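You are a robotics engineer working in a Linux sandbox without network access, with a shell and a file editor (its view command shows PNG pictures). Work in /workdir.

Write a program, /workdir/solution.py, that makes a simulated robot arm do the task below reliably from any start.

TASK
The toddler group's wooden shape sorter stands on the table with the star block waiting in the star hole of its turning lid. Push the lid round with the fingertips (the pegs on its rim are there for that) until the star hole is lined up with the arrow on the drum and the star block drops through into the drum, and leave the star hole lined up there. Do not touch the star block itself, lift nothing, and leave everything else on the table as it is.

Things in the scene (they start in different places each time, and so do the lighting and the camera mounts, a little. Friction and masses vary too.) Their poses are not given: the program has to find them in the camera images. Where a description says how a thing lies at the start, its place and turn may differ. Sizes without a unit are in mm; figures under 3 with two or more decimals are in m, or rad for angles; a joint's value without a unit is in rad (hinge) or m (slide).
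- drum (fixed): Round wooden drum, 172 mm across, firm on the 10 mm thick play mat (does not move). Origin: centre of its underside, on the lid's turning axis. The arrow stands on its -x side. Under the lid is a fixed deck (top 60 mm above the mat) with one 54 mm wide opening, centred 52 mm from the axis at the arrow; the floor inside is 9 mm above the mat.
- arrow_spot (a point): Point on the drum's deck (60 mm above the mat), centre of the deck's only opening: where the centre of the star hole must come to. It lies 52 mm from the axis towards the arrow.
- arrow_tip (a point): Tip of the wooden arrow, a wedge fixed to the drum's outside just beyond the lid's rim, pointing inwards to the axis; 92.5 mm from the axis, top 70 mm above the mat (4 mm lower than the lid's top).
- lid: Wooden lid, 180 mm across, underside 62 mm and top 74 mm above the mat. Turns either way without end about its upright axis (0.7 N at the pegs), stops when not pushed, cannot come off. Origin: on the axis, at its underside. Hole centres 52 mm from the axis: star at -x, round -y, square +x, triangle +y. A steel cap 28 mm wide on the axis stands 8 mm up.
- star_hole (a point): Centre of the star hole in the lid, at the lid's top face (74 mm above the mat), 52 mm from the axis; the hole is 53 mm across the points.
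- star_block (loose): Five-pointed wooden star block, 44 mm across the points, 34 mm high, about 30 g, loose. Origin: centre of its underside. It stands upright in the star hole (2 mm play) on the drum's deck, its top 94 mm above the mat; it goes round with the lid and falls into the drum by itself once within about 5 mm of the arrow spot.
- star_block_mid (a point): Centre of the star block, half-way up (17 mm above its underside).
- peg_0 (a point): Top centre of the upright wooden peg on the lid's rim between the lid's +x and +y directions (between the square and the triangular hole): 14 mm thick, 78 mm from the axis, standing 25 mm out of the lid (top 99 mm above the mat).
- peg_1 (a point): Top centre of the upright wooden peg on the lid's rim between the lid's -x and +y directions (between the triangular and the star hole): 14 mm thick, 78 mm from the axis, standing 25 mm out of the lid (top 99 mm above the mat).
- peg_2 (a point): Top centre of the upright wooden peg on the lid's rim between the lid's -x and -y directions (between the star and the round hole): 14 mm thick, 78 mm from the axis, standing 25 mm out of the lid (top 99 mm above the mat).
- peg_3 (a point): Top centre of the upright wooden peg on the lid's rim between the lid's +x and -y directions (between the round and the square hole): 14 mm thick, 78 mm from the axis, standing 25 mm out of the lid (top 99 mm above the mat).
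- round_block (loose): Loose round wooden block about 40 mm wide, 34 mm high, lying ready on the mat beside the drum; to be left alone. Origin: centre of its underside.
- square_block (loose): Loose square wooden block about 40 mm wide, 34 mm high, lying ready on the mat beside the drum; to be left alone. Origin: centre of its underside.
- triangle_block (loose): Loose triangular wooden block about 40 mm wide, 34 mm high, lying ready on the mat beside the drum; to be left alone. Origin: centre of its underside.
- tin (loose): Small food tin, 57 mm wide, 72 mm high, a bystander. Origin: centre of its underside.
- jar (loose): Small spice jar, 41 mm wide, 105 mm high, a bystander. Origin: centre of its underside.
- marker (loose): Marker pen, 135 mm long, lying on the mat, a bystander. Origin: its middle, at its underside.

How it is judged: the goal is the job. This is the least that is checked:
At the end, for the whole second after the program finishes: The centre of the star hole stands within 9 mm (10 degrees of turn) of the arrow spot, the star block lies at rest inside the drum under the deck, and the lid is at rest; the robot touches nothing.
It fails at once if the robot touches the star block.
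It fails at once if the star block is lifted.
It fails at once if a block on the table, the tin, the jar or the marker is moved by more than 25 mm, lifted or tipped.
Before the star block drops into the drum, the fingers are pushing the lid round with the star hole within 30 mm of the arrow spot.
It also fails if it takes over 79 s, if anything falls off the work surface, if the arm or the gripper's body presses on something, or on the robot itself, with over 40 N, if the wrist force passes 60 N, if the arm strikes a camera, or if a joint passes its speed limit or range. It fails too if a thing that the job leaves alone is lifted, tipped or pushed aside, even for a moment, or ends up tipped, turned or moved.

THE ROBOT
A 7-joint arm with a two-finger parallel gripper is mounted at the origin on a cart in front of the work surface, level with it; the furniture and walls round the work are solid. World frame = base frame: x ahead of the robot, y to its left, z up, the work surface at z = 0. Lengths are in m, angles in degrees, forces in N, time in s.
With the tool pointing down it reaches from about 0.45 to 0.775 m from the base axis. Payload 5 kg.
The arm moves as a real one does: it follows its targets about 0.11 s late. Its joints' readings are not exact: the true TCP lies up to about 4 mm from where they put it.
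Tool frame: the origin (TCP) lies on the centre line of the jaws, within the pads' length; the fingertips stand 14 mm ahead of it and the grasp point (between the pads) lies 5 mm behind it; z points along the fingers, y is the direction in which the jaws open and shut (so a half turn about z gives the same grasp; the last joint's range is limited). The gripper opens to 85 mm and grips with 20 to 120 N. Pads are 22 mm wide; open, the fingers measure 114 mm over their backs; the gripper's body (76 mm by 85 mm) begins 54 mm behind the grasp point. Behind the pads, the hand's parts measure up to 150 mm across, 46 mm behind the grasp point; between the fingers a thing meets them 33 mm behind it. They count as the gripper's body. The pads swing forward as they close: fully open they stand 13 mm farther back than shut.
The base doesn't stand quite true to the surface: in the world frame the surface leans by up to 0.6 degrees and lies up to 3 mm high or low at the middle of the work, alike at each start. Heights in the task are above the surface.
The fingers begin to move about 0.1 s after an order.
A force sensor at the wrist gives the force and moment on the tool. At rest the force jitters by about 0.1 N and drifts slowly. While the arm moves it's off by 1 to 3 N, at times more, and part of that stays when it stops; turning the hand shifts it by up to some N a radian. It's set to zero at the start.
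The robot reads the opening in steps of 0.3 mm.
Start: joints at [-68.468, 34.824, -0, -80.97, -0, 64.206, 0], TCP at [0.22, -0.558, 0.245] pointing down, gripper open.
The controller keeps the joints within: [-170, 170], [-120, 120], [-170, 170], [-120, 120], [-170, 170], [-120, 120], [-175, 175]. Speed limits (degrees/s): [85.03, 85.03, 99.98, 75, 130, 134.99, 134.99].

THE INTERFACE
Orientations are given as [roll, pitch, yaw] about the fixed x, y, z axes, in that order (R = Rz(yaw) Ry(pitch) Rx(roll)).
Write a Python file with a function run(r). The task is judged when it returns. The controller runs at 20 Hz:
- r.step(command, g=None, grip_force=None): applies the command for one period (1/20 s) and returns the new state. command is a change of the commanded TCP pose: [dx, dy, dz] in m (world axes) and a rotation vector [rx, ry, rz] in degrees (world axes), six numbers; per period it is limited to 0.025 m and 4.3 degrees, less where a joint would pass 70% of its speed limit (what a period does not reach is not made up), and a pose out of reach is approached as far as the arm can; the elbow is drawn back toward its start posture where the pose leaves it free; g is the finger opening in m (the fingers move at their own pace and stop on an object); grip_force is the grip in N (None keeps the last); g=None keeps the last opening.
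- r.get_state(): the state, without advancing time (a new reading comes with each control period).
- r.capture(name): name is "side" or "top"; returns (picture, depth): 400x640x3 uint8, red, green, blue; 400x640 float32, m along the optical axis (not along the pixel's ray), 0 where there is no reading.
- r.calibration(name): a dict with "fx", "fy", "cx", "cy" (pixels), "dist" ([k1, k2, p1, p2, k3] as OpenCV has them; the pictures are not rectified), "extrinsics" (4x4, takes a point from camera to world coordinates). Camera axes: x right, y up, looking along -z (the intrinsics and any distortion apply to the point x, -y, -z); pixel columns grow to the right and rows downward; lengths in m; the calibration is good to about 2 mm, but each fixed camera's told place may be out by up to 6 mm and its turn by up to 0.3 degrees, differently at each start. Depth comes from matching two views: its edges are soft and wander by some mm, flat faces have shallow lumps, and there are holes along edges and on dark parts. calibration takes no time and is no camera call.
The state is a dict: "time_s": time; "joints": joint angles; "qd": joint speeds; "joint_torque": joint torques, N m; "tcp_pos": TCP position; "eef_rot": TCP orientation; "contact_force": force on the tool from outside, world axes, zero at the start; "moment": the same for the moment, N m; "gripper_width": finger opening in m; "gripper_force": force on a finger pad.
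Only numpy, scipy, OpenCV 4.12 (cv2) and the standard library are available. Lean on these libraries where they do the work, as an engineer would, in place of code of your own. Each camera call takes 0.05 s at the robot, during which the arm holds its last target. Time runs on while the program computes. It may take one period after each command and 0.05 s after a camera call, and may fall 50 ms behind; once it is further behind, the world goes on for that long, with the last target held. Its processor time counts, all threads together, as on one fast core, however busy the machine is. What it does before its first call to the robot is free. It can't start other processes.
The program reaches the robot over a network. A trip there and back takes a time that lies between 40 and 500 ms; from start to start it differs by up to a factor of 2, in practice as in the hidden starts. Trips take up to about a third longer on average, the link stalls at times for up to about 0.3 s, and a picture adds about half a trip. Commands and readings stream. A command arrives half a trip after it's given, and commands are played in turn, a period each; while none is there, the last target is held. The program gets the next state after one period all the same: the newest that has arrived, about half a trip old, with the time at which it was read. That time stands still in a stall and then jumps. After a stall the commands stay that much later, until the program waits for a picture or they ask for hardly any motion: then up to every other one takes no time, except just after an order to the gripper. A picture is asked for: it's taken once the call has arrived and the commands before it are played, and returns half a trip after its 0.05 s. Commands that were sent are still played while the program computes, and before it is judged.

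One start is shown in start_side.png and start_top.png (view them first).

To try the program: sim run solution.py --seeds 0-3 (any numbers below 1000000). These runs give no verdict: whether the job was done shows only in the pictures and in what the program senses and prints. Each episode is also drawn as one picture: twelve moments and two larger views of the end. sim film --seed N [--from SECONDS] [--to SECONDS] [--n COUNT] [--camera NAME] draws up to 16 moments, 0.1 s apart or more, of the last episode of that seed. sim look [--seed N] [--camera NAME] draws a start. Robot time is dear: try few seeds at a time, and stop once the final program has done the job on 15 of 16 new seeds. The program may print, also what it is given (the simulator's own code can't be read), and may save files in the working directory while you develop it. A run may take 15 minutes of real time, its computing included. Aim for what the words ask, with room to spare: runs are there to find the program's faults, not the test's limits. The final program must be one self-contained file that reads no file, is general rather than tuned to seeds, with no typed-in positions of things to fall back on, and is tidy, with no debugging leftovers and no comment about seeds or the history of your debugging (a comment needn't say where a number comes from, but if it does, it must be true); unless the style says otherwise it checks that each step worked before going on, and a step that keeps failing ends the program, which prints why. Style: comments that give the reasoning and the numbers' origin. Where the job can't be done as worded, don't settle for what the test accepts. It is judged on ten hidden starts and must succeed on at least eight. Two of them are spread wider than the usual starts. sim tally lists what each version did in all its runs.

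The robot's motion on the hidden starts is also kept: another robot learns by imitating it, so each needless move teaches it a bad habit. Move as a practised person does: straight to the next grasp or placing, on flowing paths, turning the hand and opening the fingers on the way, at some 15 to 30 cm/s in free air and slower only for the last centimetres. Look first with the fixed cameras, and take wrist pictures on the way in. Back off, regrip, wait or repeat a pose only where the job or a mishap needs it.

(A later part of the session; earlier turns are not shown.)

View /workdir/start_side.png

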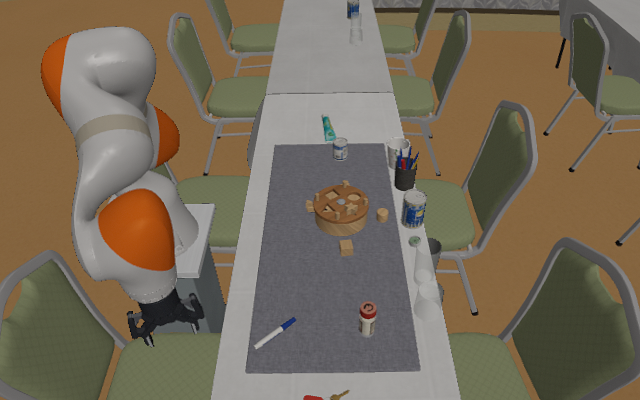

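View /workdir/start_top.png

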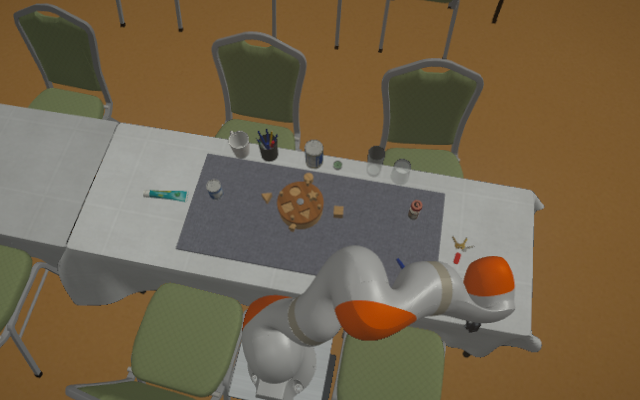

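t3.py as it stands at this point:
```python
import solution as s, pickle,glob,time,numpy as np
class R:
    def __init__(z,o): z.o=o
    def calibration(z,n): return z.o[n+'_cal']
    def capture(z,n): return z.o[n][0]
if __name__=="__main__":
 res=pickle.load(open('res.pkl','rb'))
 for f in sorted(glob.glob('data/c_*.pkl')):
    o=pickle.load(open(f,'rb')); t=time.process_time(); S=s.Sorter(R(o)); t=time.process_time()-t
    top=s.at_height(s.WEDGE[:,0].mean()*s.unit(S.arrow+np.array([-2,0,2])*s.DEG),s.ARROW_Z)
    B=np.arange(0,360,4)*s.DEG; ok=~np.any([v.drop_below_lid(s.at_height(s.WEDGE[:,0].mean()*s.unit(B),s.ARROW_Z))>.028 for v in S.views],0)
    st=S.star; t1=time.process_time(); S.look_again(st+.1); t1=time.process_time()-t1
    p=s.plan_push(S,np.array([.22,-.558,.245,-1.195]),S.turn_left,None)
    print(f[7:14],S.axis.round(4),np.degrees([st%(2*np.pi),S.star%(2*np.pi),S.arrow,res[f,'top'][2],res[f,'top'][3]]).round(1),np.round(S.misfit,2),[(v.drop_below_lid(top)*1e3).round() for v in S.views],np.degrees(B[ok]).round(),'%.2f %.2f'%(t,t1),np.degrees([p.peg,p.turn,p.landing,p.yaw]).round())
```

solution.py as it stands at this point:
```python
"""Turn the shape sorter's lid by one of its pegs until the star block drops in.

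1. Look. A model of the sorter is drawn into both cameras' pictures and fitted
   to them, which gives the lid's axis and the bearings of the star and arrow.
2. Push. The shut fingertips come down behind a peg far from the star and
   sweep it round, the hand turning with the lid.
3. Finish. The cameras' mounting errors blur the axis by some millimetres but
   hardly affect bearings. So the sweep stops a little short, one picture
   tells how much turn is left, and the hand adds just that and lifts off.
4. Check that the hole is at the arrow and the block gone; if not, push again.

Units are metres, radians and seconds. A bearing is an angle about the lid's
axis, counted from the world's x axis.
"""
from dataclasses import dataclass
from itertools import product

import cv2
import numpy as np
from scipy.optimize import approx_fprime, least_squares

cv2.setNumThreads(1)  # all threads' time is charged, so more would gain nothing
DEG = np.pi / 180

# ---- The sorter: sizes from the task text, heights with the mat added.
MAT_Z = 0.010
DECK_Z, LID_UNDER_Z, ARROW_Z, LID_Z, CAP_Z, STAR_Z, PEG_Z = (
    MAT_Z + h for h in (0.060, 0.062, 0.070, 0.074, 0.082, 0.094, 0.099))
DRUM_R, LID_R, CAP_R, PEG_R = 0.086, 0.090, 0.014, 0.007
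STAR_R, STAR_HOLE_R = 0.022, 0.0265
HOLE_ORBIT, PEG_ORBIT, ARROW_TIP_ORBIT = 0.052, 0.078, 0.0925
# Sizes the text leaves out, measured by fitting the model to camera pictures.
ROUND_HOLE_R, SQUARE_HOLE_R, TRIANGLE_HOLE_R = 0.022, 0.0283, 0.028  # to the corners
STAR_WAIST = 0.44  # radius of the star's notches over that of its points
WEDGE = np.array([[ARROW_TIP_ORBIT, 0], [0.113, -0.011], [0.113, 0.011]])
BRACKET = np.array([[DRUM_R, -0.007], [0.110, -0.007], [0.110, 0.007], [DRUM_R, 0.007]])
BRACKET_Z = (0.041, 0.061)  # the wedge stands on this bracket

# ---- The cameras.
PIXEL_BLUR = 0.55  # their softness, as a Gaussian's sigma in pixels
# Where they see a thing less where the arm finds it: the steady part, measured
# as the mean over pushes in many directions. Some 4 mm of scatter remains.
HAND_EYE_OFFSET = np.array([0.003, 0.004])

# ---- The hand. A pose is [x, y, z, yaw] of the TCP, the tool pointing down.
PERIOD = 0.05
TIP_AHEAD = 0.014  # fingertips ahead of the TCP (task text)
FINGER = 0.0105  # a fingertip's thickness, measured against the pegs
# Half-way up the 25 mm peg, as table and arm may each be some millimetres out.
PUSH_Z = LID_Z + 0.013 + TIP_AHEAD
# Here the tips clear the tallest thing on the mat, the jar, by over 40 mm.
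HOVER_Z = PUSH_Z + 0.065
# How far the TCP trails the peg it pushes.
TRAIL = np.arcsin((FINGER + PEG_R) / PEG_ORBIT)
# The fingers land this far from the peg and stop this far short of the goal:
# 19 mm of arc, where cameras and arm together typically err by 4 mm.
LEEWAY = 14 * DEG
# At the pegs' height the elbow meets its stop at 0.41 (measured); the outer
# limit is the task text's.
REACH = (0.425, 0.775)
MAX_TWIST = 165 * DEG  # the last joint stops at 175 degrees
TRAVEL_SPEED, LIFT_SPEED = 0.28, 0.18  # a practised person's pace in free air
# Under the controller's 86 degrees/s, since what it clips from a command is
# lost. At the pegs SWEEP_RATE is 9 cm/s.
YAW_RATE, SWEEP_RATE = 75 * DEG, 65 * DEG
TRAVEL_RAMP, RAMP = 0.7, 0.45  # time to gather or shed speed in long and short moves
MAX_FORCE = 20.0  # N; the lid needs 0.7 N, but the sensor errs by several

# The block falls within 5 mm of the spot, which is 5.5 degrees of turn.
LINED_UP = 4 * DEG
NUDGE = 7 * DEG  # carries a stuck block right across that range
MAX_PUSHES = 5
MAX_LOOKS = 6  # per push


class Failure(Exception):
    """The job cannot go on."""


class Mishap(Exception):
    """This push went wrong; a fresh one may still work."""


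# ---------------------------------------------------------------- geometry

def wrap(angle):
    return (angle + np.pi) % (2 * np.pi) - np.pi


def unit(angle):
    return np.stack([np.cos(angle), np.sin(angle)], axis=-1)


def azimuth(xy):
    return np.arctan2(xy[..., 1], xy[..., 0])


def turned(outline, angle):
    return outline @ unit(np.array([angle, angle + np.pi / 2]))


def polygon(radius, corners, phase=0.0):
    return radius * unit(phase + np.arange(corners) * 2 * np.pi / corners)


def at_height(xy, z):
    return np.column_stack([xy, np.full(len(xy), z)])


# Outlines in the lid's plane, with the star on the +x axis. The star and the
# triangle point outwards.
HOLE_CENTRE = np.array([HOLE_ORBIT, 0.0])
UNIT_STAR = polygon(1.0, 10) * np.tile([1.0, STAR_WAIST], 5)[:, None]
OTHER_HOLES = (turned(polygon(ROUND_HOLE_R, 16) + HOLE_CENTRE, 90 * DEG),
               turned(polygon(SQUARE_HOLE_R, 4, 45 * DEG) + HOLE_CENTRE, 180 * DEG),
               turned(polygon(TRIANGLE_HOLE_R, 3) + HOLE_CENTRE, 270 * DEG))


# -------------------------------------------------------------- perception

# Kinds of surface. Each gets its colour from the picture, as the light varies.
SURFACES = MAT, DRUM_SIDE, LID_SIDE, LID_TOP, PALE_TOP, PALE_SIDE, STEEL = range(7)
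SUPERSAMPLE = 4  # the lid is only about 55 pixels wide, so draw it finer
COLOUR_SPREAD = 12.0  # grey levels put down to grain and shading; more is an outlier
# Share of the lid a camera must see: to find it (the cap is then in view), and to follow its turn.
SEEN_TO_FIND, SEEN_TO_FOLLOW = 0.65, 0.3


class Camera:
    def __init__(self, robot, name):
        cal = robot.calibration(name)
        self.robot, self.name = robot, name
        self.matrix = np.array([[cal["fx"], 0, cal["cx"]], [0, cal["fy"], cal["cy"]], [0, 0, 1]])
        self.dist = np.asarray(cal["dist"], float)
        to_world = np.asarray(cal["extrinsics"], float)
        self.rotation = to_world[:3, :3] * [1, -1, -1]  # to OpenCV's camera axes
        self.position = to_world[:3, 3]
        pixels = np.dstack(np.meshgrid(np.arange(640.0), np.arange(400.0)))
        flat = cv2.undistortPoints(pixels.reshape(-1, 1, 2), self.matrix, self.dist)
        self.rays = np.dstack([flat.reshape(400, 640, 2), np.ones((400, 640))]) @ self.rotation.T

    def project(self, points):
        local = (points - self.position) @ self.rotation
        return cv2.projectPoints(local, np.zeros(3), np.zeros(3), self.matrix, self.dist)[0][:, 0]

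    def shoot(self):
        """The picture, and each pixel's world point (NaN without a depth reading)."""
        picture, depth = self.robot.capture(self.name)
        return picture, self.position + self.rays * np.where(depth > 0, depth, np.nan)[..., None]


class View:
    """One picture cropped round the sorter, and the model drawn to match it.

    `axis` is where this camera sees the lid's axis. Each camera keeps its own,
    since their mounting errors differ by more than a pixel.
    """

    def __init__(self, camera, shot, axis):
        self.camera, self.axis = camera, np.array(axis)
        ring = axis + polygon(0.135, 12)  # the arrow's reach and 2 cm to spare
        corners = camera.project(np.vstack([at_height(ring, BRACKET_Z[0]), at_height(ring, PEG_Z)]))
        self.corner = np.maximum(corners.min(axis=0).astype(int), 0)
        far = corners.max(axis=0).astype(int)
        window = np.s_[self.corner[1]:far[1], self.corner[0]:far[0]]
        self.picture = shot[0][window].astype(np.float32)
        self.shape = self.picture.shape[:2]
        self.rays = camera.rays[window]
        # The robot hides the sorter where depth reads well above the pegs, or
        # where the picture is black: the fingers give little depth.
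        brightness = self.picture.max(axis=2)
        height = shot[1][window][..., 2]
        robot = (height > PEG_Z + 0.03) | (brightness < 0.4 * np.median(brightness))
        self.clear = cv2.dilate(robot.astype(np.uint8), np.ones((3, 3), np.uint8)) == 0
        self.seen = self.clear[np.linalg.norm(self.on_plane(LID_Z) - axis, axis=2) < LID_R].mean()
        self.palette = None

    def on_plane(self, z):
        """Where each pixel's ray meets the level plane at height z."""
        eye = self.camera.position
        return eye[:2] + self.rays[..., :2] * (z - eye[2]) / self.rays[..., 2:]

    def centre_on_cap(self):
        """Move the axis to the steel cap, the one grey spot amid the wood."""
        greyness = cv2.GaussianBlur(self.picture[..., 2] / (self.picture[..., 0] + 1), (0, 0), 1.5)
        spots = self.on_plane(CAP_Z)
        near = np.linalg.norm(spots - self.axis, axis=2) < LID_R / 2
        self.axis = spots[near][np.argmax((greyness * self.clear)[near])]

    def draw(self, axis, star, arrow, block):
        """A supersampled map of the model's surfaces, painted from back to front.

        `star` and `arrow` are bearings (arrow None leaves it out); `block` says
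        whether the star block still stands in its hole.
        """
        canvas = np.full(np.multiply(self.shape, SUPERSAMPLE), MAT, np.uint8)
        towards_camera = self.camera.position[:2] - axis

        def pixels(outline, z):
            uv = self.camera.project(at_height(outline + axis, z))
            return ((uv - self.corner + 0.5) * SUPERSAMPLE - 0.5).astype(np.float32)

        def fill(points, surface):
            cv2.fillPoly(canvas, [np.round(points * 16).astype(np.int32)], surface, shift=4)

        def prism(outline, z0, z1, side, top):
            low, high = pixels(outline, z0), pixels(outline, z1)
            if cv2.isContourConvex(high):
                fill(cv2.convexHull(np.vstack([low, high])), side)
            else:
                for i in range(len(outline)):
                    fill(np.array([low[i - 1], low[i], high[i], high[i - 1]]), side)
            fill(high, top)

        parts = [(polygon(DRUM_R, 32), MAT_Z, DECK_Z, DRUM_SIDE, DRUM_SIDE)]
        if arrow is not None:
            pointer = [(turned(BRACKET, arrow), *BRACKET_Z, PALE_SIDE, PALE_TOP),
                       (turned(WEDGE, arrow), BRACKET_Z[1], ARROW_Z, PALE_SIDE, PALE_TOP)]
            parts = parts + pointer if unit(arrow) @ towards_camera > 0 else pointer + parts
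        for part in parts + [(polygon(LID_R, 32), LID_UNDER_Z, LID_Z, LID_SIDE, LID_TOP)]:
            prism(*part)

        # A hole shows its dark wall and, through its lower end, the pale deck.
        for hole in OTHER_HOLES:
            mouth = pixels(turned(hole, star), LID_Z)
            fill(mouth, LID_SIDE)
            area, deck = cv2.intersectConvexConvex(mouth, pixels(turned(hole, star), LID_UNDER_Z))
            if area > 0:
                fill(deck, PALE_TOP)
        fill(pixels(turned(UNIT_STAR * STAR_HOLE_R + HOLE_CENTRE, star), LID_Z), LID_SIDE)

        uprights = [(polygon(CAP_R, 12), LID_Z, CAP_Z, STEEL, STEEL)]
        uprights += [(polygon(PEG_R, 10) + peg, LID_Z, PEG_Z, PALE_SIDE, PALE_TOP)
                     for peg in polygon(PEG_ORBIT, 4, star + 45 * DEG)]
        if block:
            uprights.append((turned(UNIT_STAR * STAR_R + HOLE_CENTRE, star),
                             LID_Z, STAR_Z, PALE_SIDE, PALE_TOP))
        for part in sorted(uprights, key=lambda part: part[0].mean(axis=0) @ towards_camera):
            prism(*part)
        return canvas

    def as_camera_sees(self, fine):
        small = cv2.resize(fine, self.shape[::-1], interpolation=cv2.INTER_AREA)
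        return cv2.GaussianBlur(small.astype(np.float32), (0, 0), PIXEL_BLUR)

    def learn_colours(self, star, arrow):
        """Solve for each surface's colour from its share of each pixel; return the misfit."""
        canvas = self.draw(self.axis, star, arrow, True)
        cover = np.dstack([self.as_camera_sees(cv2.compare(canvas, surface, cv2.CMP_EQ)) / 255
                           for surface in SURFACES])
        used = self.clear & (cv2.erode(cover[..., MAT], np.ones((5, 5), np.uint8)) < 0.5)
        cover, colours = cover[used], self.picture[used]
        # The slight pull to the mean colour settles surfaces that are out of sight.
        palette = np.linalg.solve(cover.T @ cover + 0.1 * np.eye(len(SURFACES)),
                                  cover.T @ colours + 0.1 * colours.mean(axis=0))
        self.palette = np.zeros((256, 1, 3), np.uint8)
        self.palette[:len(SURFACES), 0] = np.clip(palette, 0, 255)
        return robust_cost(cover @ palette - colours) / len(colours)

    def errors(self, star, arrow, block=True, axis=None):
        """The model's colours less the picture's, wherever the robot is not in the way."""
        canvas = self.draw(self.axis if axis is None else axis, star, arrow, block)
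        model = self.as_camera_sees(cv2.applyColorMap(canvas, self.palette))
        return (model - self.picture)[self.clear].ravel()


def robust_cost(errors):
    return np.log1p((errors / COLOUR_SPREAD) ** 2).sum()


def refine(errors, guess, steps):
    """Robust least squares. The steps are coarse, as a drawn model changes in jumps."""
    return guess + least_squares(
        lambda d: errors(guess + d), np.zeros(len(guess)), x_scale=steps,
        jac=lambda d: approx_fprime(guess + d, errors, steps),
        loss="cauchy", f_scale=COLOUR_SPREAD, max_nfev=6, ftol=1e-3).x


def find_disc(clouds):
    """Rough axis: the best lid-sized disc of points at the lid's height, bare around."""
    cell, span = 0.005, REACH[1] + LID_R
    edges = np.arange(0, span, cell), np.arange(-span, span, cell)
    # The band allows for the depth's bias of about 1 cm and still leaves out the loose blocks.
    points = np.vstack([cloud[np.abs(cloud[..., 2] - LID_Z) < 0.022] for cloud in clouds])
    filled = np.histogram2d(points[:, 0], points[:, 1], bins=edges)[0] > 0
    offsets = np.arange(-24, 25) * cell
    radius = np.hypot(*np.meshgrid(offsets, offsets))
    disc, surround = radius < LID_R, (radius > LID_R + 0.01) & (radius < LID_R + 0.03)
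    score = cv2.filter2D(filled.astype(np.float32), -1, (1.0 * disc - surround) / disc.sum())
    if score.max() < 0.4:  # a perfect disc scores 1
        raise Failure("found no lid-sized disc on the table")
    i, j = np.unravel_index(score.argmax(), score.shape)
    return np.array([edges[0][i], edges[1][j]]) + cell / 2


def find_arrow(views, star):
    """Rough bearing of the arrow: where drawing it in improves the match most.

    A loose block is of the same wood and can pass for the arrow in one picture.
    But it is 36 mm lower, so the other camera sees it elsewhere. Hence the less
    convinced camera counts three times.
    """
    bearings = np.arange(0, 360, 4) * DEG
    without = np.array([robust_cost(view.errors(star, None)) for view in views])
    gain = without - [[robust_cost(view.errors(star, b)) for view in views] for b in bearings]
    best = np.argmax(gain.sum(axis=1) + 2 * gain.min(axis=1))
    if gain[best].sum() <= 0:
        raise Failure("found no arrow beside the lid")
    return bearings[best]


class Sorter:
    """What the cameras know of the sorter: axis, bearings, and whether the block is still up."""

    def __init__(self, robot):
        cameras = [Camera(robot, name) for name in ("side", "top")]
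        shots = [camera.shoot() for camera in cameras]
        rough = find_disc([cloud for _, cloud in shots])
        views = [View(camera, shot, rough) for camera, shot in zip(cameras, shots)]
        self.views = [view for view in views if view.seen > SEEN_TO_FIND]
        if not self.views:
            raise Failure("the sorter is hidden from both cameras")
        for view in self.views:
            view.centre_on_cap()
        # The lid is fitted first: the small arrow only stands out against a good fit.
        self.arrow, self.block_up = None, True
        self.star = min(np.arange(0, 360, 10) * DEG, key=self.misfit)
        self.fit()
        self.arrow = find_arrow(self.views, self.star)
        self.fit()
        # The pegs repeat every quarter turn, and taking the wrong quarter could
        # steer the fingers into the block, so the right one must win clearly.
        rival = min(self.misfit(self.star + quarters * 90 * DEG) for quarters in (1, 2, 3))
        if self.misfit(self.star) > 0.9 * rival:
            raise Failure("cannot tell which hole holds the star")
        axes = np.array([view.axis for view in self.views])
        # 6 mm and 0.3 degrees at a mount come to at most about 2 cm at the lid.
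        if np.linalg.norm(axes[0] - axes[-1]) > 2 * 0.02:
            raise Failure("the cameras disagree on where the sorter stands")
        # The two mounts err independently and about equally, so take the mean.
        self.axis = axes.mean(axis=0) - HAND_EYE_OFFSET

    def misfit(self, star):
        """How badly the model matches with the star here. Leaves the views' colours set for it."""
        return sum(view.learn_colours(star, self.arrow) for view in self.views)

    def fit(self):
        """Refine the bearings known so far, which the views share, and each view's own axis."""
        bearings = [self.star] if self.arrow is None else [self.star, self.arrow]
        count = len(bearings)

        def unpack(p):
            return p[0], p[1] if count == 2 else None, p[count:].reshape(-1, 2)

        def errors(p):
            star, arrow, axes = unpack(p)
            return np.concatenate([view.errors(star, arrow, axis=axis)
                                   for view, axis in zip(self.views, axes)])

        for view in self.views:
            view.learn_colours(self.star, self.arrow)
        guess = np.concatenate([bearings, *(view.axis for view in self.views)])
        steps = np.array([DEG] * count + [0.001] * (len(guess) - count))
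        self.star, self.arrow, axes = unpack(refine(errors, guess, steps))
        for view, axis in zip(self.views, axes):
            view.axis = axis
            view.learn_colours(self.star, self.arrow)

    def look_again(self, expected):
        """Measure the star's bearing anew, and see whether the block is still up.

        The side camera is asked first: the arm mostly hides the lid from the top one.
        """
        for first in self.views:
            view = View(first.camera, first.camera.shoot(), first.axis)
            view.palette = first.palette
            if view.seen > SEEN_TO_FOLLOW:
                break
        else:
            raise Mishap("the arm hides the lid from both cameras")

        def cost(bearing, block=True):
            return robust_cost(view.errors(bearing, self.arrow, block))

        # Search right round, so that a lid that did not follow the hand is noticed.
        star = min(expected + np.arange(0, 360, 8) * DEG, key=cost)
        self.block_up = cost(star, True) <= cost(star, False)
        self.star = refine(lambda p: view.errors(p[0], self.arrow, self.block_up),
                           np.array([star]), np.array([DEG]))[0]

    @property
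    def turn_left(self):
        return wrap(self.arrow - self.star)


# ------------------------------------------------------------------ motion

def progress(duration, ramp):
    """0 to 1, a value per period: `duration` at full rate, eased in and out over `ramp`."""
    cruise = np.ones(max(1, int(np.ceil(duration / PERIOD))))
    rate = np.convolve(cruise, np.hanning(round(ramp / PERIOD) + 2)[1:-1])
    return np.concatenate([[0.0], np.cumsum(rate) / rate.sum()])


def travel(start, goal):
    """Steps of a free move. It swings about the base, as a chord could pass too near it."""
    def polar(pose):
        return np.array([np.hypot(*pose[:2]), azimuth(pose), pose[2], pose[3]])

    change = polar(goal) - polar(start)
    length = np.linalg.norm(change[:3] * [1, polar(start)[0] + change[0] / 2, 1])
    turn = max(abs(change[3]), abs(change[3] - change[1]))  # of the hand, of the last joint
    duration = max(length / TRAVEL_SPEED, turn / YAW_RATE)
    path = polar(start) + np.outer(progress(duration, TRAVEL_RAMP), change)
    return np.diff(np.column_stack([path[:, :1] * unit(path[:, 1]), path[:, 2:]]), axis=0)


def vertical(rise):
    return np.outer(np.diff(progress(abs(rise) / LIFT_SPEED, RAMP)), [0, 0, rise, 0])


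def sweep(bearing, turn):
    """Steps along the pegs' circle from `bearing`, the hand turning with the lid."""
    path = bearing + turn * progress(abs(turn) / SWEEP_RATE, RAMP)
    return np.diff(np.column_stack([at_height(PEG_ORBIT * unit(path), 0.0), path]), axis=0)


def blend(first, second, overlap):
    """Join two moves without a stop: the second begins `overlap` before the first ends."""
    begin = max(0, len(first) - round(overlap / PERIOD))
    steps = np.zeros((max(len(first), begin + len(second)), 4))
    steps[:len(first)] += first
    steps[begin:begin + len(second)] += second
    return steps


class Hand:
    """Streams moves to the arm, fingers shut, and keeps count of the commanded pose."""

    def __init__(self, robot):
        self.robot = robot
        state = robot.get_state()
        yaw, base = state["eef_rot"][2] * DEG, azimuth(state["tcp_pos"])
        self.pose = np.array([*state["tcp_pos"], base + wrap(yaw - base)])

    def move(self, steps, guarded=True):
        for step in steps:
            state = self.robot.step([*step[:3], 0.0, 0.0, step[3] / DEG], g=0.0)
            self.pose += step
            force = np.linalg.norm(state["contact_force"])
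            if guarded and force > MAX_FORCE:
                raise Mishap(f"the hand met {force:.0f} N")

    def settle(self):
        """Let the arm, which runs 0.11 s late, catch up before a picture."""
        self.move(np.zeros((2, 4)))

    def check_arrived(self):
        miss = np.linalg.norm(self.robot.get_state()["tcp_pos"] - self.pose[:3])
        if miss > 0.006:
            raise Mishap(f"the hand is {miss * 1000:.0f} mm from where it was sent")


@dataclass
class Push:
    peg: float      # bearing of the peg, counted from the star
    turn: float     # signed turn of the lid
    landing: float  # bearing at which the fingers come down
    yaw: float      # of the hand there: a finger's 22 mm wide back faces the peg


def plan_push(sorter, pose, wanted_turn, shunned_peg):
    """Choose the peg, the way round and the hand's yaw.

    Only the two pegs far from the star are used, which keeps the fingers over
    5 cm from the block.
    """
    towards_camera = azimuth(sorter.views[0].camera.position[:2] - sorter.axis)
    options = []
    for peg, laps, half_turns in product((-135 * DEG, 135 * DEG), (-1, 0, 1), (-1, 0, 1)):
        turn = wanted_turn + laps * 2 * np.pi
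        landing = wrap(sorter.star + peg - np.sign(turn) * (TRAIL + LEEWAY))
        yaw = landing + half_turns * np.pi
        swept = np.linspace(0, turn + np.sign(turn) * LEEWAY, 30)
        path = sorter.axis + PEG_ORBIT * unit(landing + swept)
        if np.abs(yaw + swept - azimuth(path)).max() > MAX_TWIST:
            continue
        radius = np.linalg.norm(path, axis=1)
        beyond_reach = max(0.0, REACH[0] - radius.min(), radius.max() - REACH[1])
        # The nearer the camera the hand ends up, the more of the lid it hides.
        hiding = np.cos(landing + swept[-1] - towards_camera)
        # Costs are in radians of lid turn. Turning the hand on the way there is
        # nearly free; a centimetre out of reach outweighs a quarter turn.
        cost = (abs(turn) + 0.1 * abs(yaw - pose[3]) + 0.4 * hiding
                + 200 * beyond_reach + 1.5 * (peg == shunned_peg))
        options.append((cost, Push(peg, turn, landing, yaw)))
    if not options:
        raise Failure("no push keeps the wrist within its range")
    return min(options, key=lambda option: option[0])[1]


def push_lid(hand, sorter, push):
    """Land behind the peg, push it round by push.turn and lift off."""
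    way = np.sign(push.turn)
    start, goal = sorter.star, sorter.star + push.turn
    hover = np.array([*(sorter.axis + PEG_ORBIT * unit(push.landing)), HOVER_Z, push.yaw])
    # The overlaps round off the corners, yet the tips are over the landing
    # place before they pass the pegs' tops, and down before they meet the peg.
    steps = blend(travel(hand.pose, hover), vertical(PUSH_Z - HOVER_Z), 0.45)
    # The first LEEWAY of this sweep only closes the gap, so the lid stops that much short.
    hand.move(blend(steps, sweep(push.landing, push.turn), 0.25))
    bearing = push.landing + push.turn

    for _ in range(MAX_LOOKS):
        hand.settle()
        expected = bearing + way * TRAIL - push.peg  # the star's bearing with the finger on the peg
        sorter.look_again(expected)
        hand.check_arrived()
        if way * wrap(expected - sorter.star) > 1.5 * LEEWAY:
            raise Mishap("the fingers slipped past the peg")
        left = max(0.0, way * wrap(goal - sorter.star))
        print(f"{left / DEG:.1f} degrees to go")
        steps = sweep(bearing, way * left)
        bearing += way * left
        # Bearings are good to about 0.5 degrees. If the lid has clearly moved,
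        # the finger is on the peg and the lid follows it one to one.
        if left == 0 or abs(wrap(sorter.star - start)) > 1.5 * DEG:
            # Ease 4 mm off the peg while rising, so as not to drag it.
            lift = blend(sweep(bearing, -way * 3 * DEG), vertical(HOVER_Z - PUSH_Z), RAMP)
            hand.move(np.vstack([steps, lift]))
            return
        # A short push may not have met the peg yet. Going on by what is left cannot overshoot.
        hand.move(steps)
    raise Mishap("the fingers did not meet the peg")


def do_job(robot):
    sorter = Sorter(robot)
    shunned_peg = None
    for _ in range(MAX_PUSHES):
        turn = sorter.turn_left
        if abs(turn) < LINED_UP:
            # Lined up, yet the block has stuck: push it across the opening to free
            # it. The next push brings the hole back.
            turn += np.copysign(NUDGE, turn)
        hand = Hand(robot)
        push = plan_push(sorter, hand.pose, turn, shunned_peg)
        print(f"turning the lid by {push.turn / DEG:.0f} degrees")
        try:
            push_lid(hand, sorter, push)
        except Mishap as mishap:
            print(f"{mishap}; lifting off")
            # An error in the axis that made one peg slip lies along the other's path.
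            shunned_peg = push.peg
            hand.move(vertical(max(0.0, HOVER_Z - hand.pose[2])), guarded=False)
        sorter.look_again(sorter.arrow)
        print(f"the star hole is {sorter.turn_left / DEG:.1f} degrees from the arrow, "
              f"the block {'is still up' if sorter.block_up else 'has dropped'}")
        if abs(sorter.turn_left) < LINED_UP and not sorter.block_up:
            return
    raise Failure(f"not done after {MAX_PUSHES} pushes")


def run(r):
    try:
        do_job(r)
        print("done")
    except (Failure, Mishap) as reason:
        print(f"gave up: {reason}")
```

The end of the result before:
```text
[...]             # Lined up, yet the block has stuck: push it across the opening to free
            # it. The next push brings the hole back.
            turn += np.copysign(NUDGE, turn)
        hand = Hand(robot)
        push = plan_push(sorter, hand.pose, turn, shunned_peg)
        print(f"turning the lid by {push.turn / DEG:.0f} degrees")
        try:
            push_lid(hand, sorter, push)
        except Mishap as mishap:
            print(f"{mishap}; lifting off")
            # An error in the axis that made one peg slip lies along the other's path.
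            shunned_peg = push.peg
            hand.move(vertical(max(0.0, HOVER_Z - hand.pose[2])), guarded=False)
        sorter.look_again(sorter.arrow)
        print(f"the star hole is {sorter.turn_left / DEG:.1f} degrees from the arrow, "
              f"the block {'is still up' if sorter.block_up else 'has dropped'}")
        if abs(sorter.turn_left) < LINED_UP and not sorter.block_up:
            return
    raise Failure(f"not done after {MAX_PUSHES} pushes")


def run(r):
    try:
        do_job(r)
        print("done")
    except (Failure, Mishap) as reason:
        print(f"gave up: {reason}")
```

```bash
cd /workdir; OMP_NUM_THREADS=1 python3 - <<'E'
import solution as s, numpy as np, types, pickle, glob, cv2
rng=np.random.default_rng(0); N=types.SimpleNamespace
for name,(x0,x1,yy,aa) in dict(usual=(.48,.635,.21,58),wide=(.45,.68,.28,90)).items():
  out=[]
  for _ in range(1500):
    ax=np.array([rng.uniform(x0,x1),rng.uniform(-yy,yy)]); 
    if np.hypot(*ax)<.49: continue
    ar=np.radians(180+rng.uniform(-aa,aa)); t=np.radians(rng.uniform(40,180))*rng.choice([-1,1])
    S=N(axis=ax,star=ar-t,views=[N(camera=N(position=np.array([.55,-1.12,1.09])))]); pose=np.array([.22,-.558,.245,-1.195])
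    p=s.plan_push(S,pose,t,None); path=ax+.078*s.unit(p.landing+np.linspace(0,p.turn+np.sign(p.turn)*.244,40)); r=np.hypot(*path.T)
    hover=np.array([*path[0],s.HOVER_Z,p.yaw]); st=s.blend(s.blend(s.travel(pose,hover),s.vertical(s.PUSH_Z-s.HOVER_Z),.45),s.sweep(p.landing,p.turn),.25)
    P=pose+np.cumsum(st,0); low=P[:,2]-.014<s.PEG_Z+.008; i=low.argmax()
    out.append([np.degrees(abs(p.turn)-abs(t)),r.min(),r.max(),abs(np.degrees(s.wrap(p.landing+p.turn+np.pi/2))),np.degrees(abs(st[:,3]).max()),np.degrees(abs(P[:,3]-s.azimuth(P)).max()),np.linalg.norm(P[i,:2]-path[0])*1e3,np.linalg.norm(st[:,:3],axis=1).max()*20])
  o=np.array(out); print(name,'long way >20deg: %.3f >90: %.3f'%((o[:,0]>20).mean(),(o[:,0]>90).mean()),'max extra',o[:,0].max().round(),'rmin %.3f rmax %.3f'%(o[:,1].min(),o[:,2].max()),'end within 20deg of camera %.3f'%(o[:,3]<20).mean(),'max deg/step %.2f twist %.0f offset at peg height %.1f v %.2f'%tuple(o[:,4:].max(0)))
_f=cv2.filter2D
def f(*a):
    sc=_f(*a); c=sc.copy(); i,j=np.unravel_index(c.argmax(),c.shape); c[max(0,i-25):i+25,j-25:j+25]=0; print('%.2f/%.2f'%(sc.max(),c.max()),end=' '); return sc
cv2.filter2D=f
from t3 import R
for fn in glob.glob('data/*.pkl'):
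    r=R(pickle.load(open(fn,'rb'))); s.find_disc([s.Camera(r,n).shoot()[1] for n in('side','top')])
E
```

```text
usual long way >20deg: 0.005 >90: 0.000 max extra 42.0 rmin 0.421 rmax 0.745 end within 20deg of camera 0.006 max deg/step 3.75 twist 164 offset at peg height 0.0 v 0.31
wide long way >20deg: 0.009 >90: 0.000 max extra 87.0 rmin 0.418 rmax 0.801 end within 20deg of camera 0.023 max deg/step 3.75 twist 163 offset at peg height 0.0 v 0.31
0.94/0.47 0.87/0.44 0.89/0.53 0.87/0.48 0.93/0.51 0.92/0.44 0.94/0.42 0.90/0.49 0.94/0.47 0.87/0.46 0.94/0.48 0.88/0.46 0.90/0.50 0.88/0.45 0.93/0.46 0.92/0.49
```

```bash
cd /workdir; sed -i 's/if score.max() < 0.4:  # a perfect disc scores 1/if score.max() < 0.6:  # the lid scores about 0.9, other things up to about 0.5/' solution.py; sim run solution.py --seeds 100-107 | grep -v printed
```

```bash
cd /workdir; sim run solution.py --seeds 108-115 | grep -v printed
```

```text
seed 100: ran (9.03 s, 0.82 s of it while the program computed)
  peaks (forces smoothed over 0.04 s; joint_speed as a share of its limit): {'wrist_N': 5.92, 'joint_speed': 0.38}
    turning the lid by 80 degrees
    21.5 degrees to go
    the star hole is -0.7 degrees from the arrow, the block has dropped
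    done
seed 101: ran (10.37 s, 0.92 s of it while the program computed)
  peaks (forces smoothed over 0.04 s; joint_speed as a share of its limit): {'wrist_N': 2.61, 'joint_speed': 0.47}
    turning the lid by -146 degrees
    14.8 degrees to go
    the star hole is 1.3 degrees from the arrow, the block has dropped
    done
seed 102: ran (11.26 s, 0.82 s of it while the program computed)
  peaks (forces smoothed over 0.04 s; joint_speed as a share of its limit): {'wrist_N': 4.23, 'joint_speed': 0.51}
    turning the lid by 163 degrees
    11.5 degrees to go
    the star hole is 0.6 degrees from the arrow, the block has dropped
    done
seed 103: ran (10.21 s, 0.92 s of it while the program computed)
  peaks (forces smoothed over 0.04 s; joint_speed as a share of its limit): {'wrist_N': 9.17, 'joint_speed': 0.38}
    turning the lid by 140 degrees
    5.8 degrees to go
    the star hole is 0.8 degrees from the arrow, the block has dropped
    done
seed 104: ran (11.47 s, 0.65 s of it while the program computed)
  peaks (forces smoothed over 0.04 s; joint_speed as a share of its limit): {'wrist_N': 3.04, 'joint_speed': 0.39}
    turning the lid by -159 degrees
    4.4 degrees to go
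    the star hole is 0.5 degrees from the arrow, the block has dropped
    done
seed 105: ran (11.97 s, 0.73 s of it while the program computed)
  peaks (forces smoothed over 0.04 s; joint_speed as a share of its limit): {'wrist_N': 3.25, 'joint_speed': 0.47}
    turning the lid by -190 degrees
    11.2 degrees to go
    the star hole is -0.1 degrees from the arrow, the block has dropped
    done
seed 106: ran (10.17 s, 0.95 s of it while the program computed)
  peaks (forces smoothed over 0.04 s; joint_speed as a share of its limit): {'wrist_N': 4.43, 'joint_speed': 0.44}
    turning the lid by -104 degrees
    12.4 degrees to go
    the star hole is 1.4 degrees from the arrow, the block has dropped
    done
seed 107: ran (9.62 s, 0.92 s of it while the program computed)
  peaks (forces smoothed over 0.04 s; joint_speed as a share of its limit): {'wrist_N': 4.71, 'joint_speed': 0.36}
    turning the lid by 60 degrees
    12.7 degrees to go
    the star hole is -2.2 degrees from the arrow, the block has dropped
    done
seed 100 drawn, picture: /workdir/pics/film_52_100.png
seed 101 drawn, picture: /workdir/pics/film_52_101.png
seed 102 drawn, picture: /workdir/pics/film_52_102.png
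seed 103 drawn, picture: /workdir/pics/film_52_103.png
seed 104 drawn, picture: /workdir/pics/film_52_104.png
seed 105 drawn, picture: /workdir/pics/film_52_105.png
seed 106 drawn, picture: /workdir/pics/film_52_106.png
seed 107 drawn, picture: /workdir/pics/film_52_107.png
8 run
```

```text
seed 108: ran (9.55 s, 0.93 s of it while the program computed)
  peaks (forces smoothed over 0.04 s; joint_speed as a share of its limit): {'wrist_N': 1.8, 'joint_speed': 0.39}
    turning the lid by 83 degrees
    13.5 degrees to go
    the star hole is 0.2 degrees from the arrow, the block has dropped
    done
seed 109: ran (11.27 s, 0.89 s of it while the program computed)
  peaks (forces smoothed over 0.04 s; joint_speed as a share of its limit): {'wrist_N': 2.26, 'joint_speed': 0.46}
    turning the lid by -181 degrees
    12.0 degrees to go
    the star hole is 1.2 degrees from the arrow, the block has dropped
    done
seed 110: ran (10.11 s, 0.88 s of it while the program computed)
  peaks (forces smoothed over 0.04 s; joint_speed as a share of its limit): {'wrist_N': 1.91, 'joint_speed': 0.39}
    turning the lid by 130 degrees
    15.1 degrees to go
    the star hole is -2.3 degrees from the arrow, the block has dropped
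    done
seed 111: ran (8.96 s, 1.01 s of it while the program computed)
  peaks (forces smoothed over 0.04 s; joint_speed as a share of its limit): {'wrist_N': 1.83, 'joint_speed': 0.36}
    turning the lid by 65 degrees
    15.5 degrees to go
    the star hole is -1.0 degrees from the arrow, the block has dropped
    done
seed 112: ran (10.43 s, 0.72 s of it while the program computed)
  peaks (forces smoothed over 0.04 s; joint_speed as a share of its limit): {'wrist_N': 2.71, 'joint_speed': 0.36}
    turning the lid by -122 degrees
    11.1 degrees to go
    the star hole is -0.7 degrees from the arrow, the block has dropped
    done
seed 113: ran (9.27 s, 0.92 s of it while the program computed)
  peaks (forces smoothed over 0.04 s; joint_speed as a share of its limit): {'wrist_N': 4.63, 'joint_speed': 0.45}
    turning the lid by -99 degrees
    14.0 degrees to go
    the star hole is 0.4 degrees from the arrow, the block has dropped
    done
seed 114: ran (10.67 s, 0.96 s of it while the program computed)
  peaks (forces smoothed over 0.04 s; joint_speed as a share of its limit): {'wrist_N': 2.11, 'joint_speed': 0.44}
    turning the lid by 177 degrees
    9.9 degrees to go
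    the star hole is -0.4 degrees from the arrow, the block has dropped
    done
seed 115: ran (10.52 s, 0.93 s of it while the program computed)
  peaks (forces smoothed over 0.04 s; joint_speed as a share of its limit): {'wrist_N': 2.2, 'joint_speed': 0.48}
    turning the lid by -158 degrees
    15.7 degrees to go
    the star hole is 1.2 degrees from the arrow, the block has dropped
    done
seed 108 drawn, picture: /workdir/pics/film_60_108.png
seed 109 drawn, picture: /workdir/pics/film_60_109.png
seed 110 drawn, picture: /workdir/pics/film_60_110.png
seed 111 drawn, picture: /workdir/pics/film_60_111.png
seed 112 drawn, picture: /workdir/pics/film_60_112.png
seed 113 drawn, picture: /workdir/pics/film_60_113.png
seed 114 drawn, picture: /workdir/pics/film_60_114.png
seed 115 drawn, picture: /workdir/pics/film_60_115.png
8 run
```

```bash
cd /workdir; python3 - <<'E'
import cv2,glob,numpy as np
t=[];d=[]
for k in range(100,116):
    im=cv2.imread(glob.glob('pics/film_*_%d.png'%k)[0]); t.append(cv2.resize(im[800:1100,800:1040],(360,450),interpolation=cv2.INTER_CUBIC))
    a=im[0:225,0:300].astype(int); b=im[450:675,900:1200].astype(int)
    d.append(cv2.resize(np.clip(abs(a-b)*4,0,255).astype(np.uint8)[40:225,100:220],(180,278)))
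cv2.imwrite('o.png',np.vstack([np.hstack(t[i:i+4]) for i in range(0,16,4)]))
cv2.imwrite('o2.png',np.vstack([np.hstack(d[:8]),np.hstack(d[8:])]))
E
sim film --seed 103 --from 4 --to 8.5 --n 16 --camera side; sim tally | tail -30
```

View /workdir/o.png

View /workdir/o2.png

```text
picture: /workdir/pics/part_0_103.png
version 1, cap.py: 4 runs, on seeds 0-3; peak wrist force 0 N, highest fall 0 mm, largest shift of a thing to be left alone 0 mm
version 2, cap.py: 16 runs, on seeds 0-15; peak wrist force 0 N, highest fall 0 mm, largest shift of a thing to be left alone 0 mm
version 3, dev.py: 3 runs, on seeds 0-2; peak wrist force 4 N, highest fall 0 mm, largest shift of a thing to be left alone 0 mm
version 4, dev.py: 4 runs, on seeds 0-3; peak wrist force 4 N, highest fall 35 mm, largest shift of a thing to be left alone 0 mm
version 5, probe.py: 2 runs, on seeds 6-7; peak wrist force 60 N, highest fall 35 mm, largest shift of a thing to be left alone 0 mm
version 6, f_off.py: 2 runs, on seeds 8-9; peak wrist force 6 N, highest fall 33 mm, largest shift of a thing to be left alone 0 mm
version 7, f_over.py: 1 runs, on seeds 10; peak wrist force 3 N, highest fall 34 mm, largest shift of a thing to be left alone 0 mm
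version 8, f_near.py: 1 runs, on seeds 2; peak wrist force 3 N, highest fall 26 mm, largest shift of a thing to be left alone 0 mm
version 9, dev.py: 10 runs, on seeds 11-20; peak wrist force 5 N, highest fall 35 mm, largest shift of a thing to be left alone 0 mm
version 10, f_miss.py: 1 runs, on seeds 4; peak wrist force 4 N, highest fall 22 mm, largest shift of a thing to be left alone 0 mm
version 11, solution.py as it stands: 16 runs, on seeds 100-115; peak wrist force 9 N, highest fall 35 mm, largest shift of a thing to be left alone 0 mm
```

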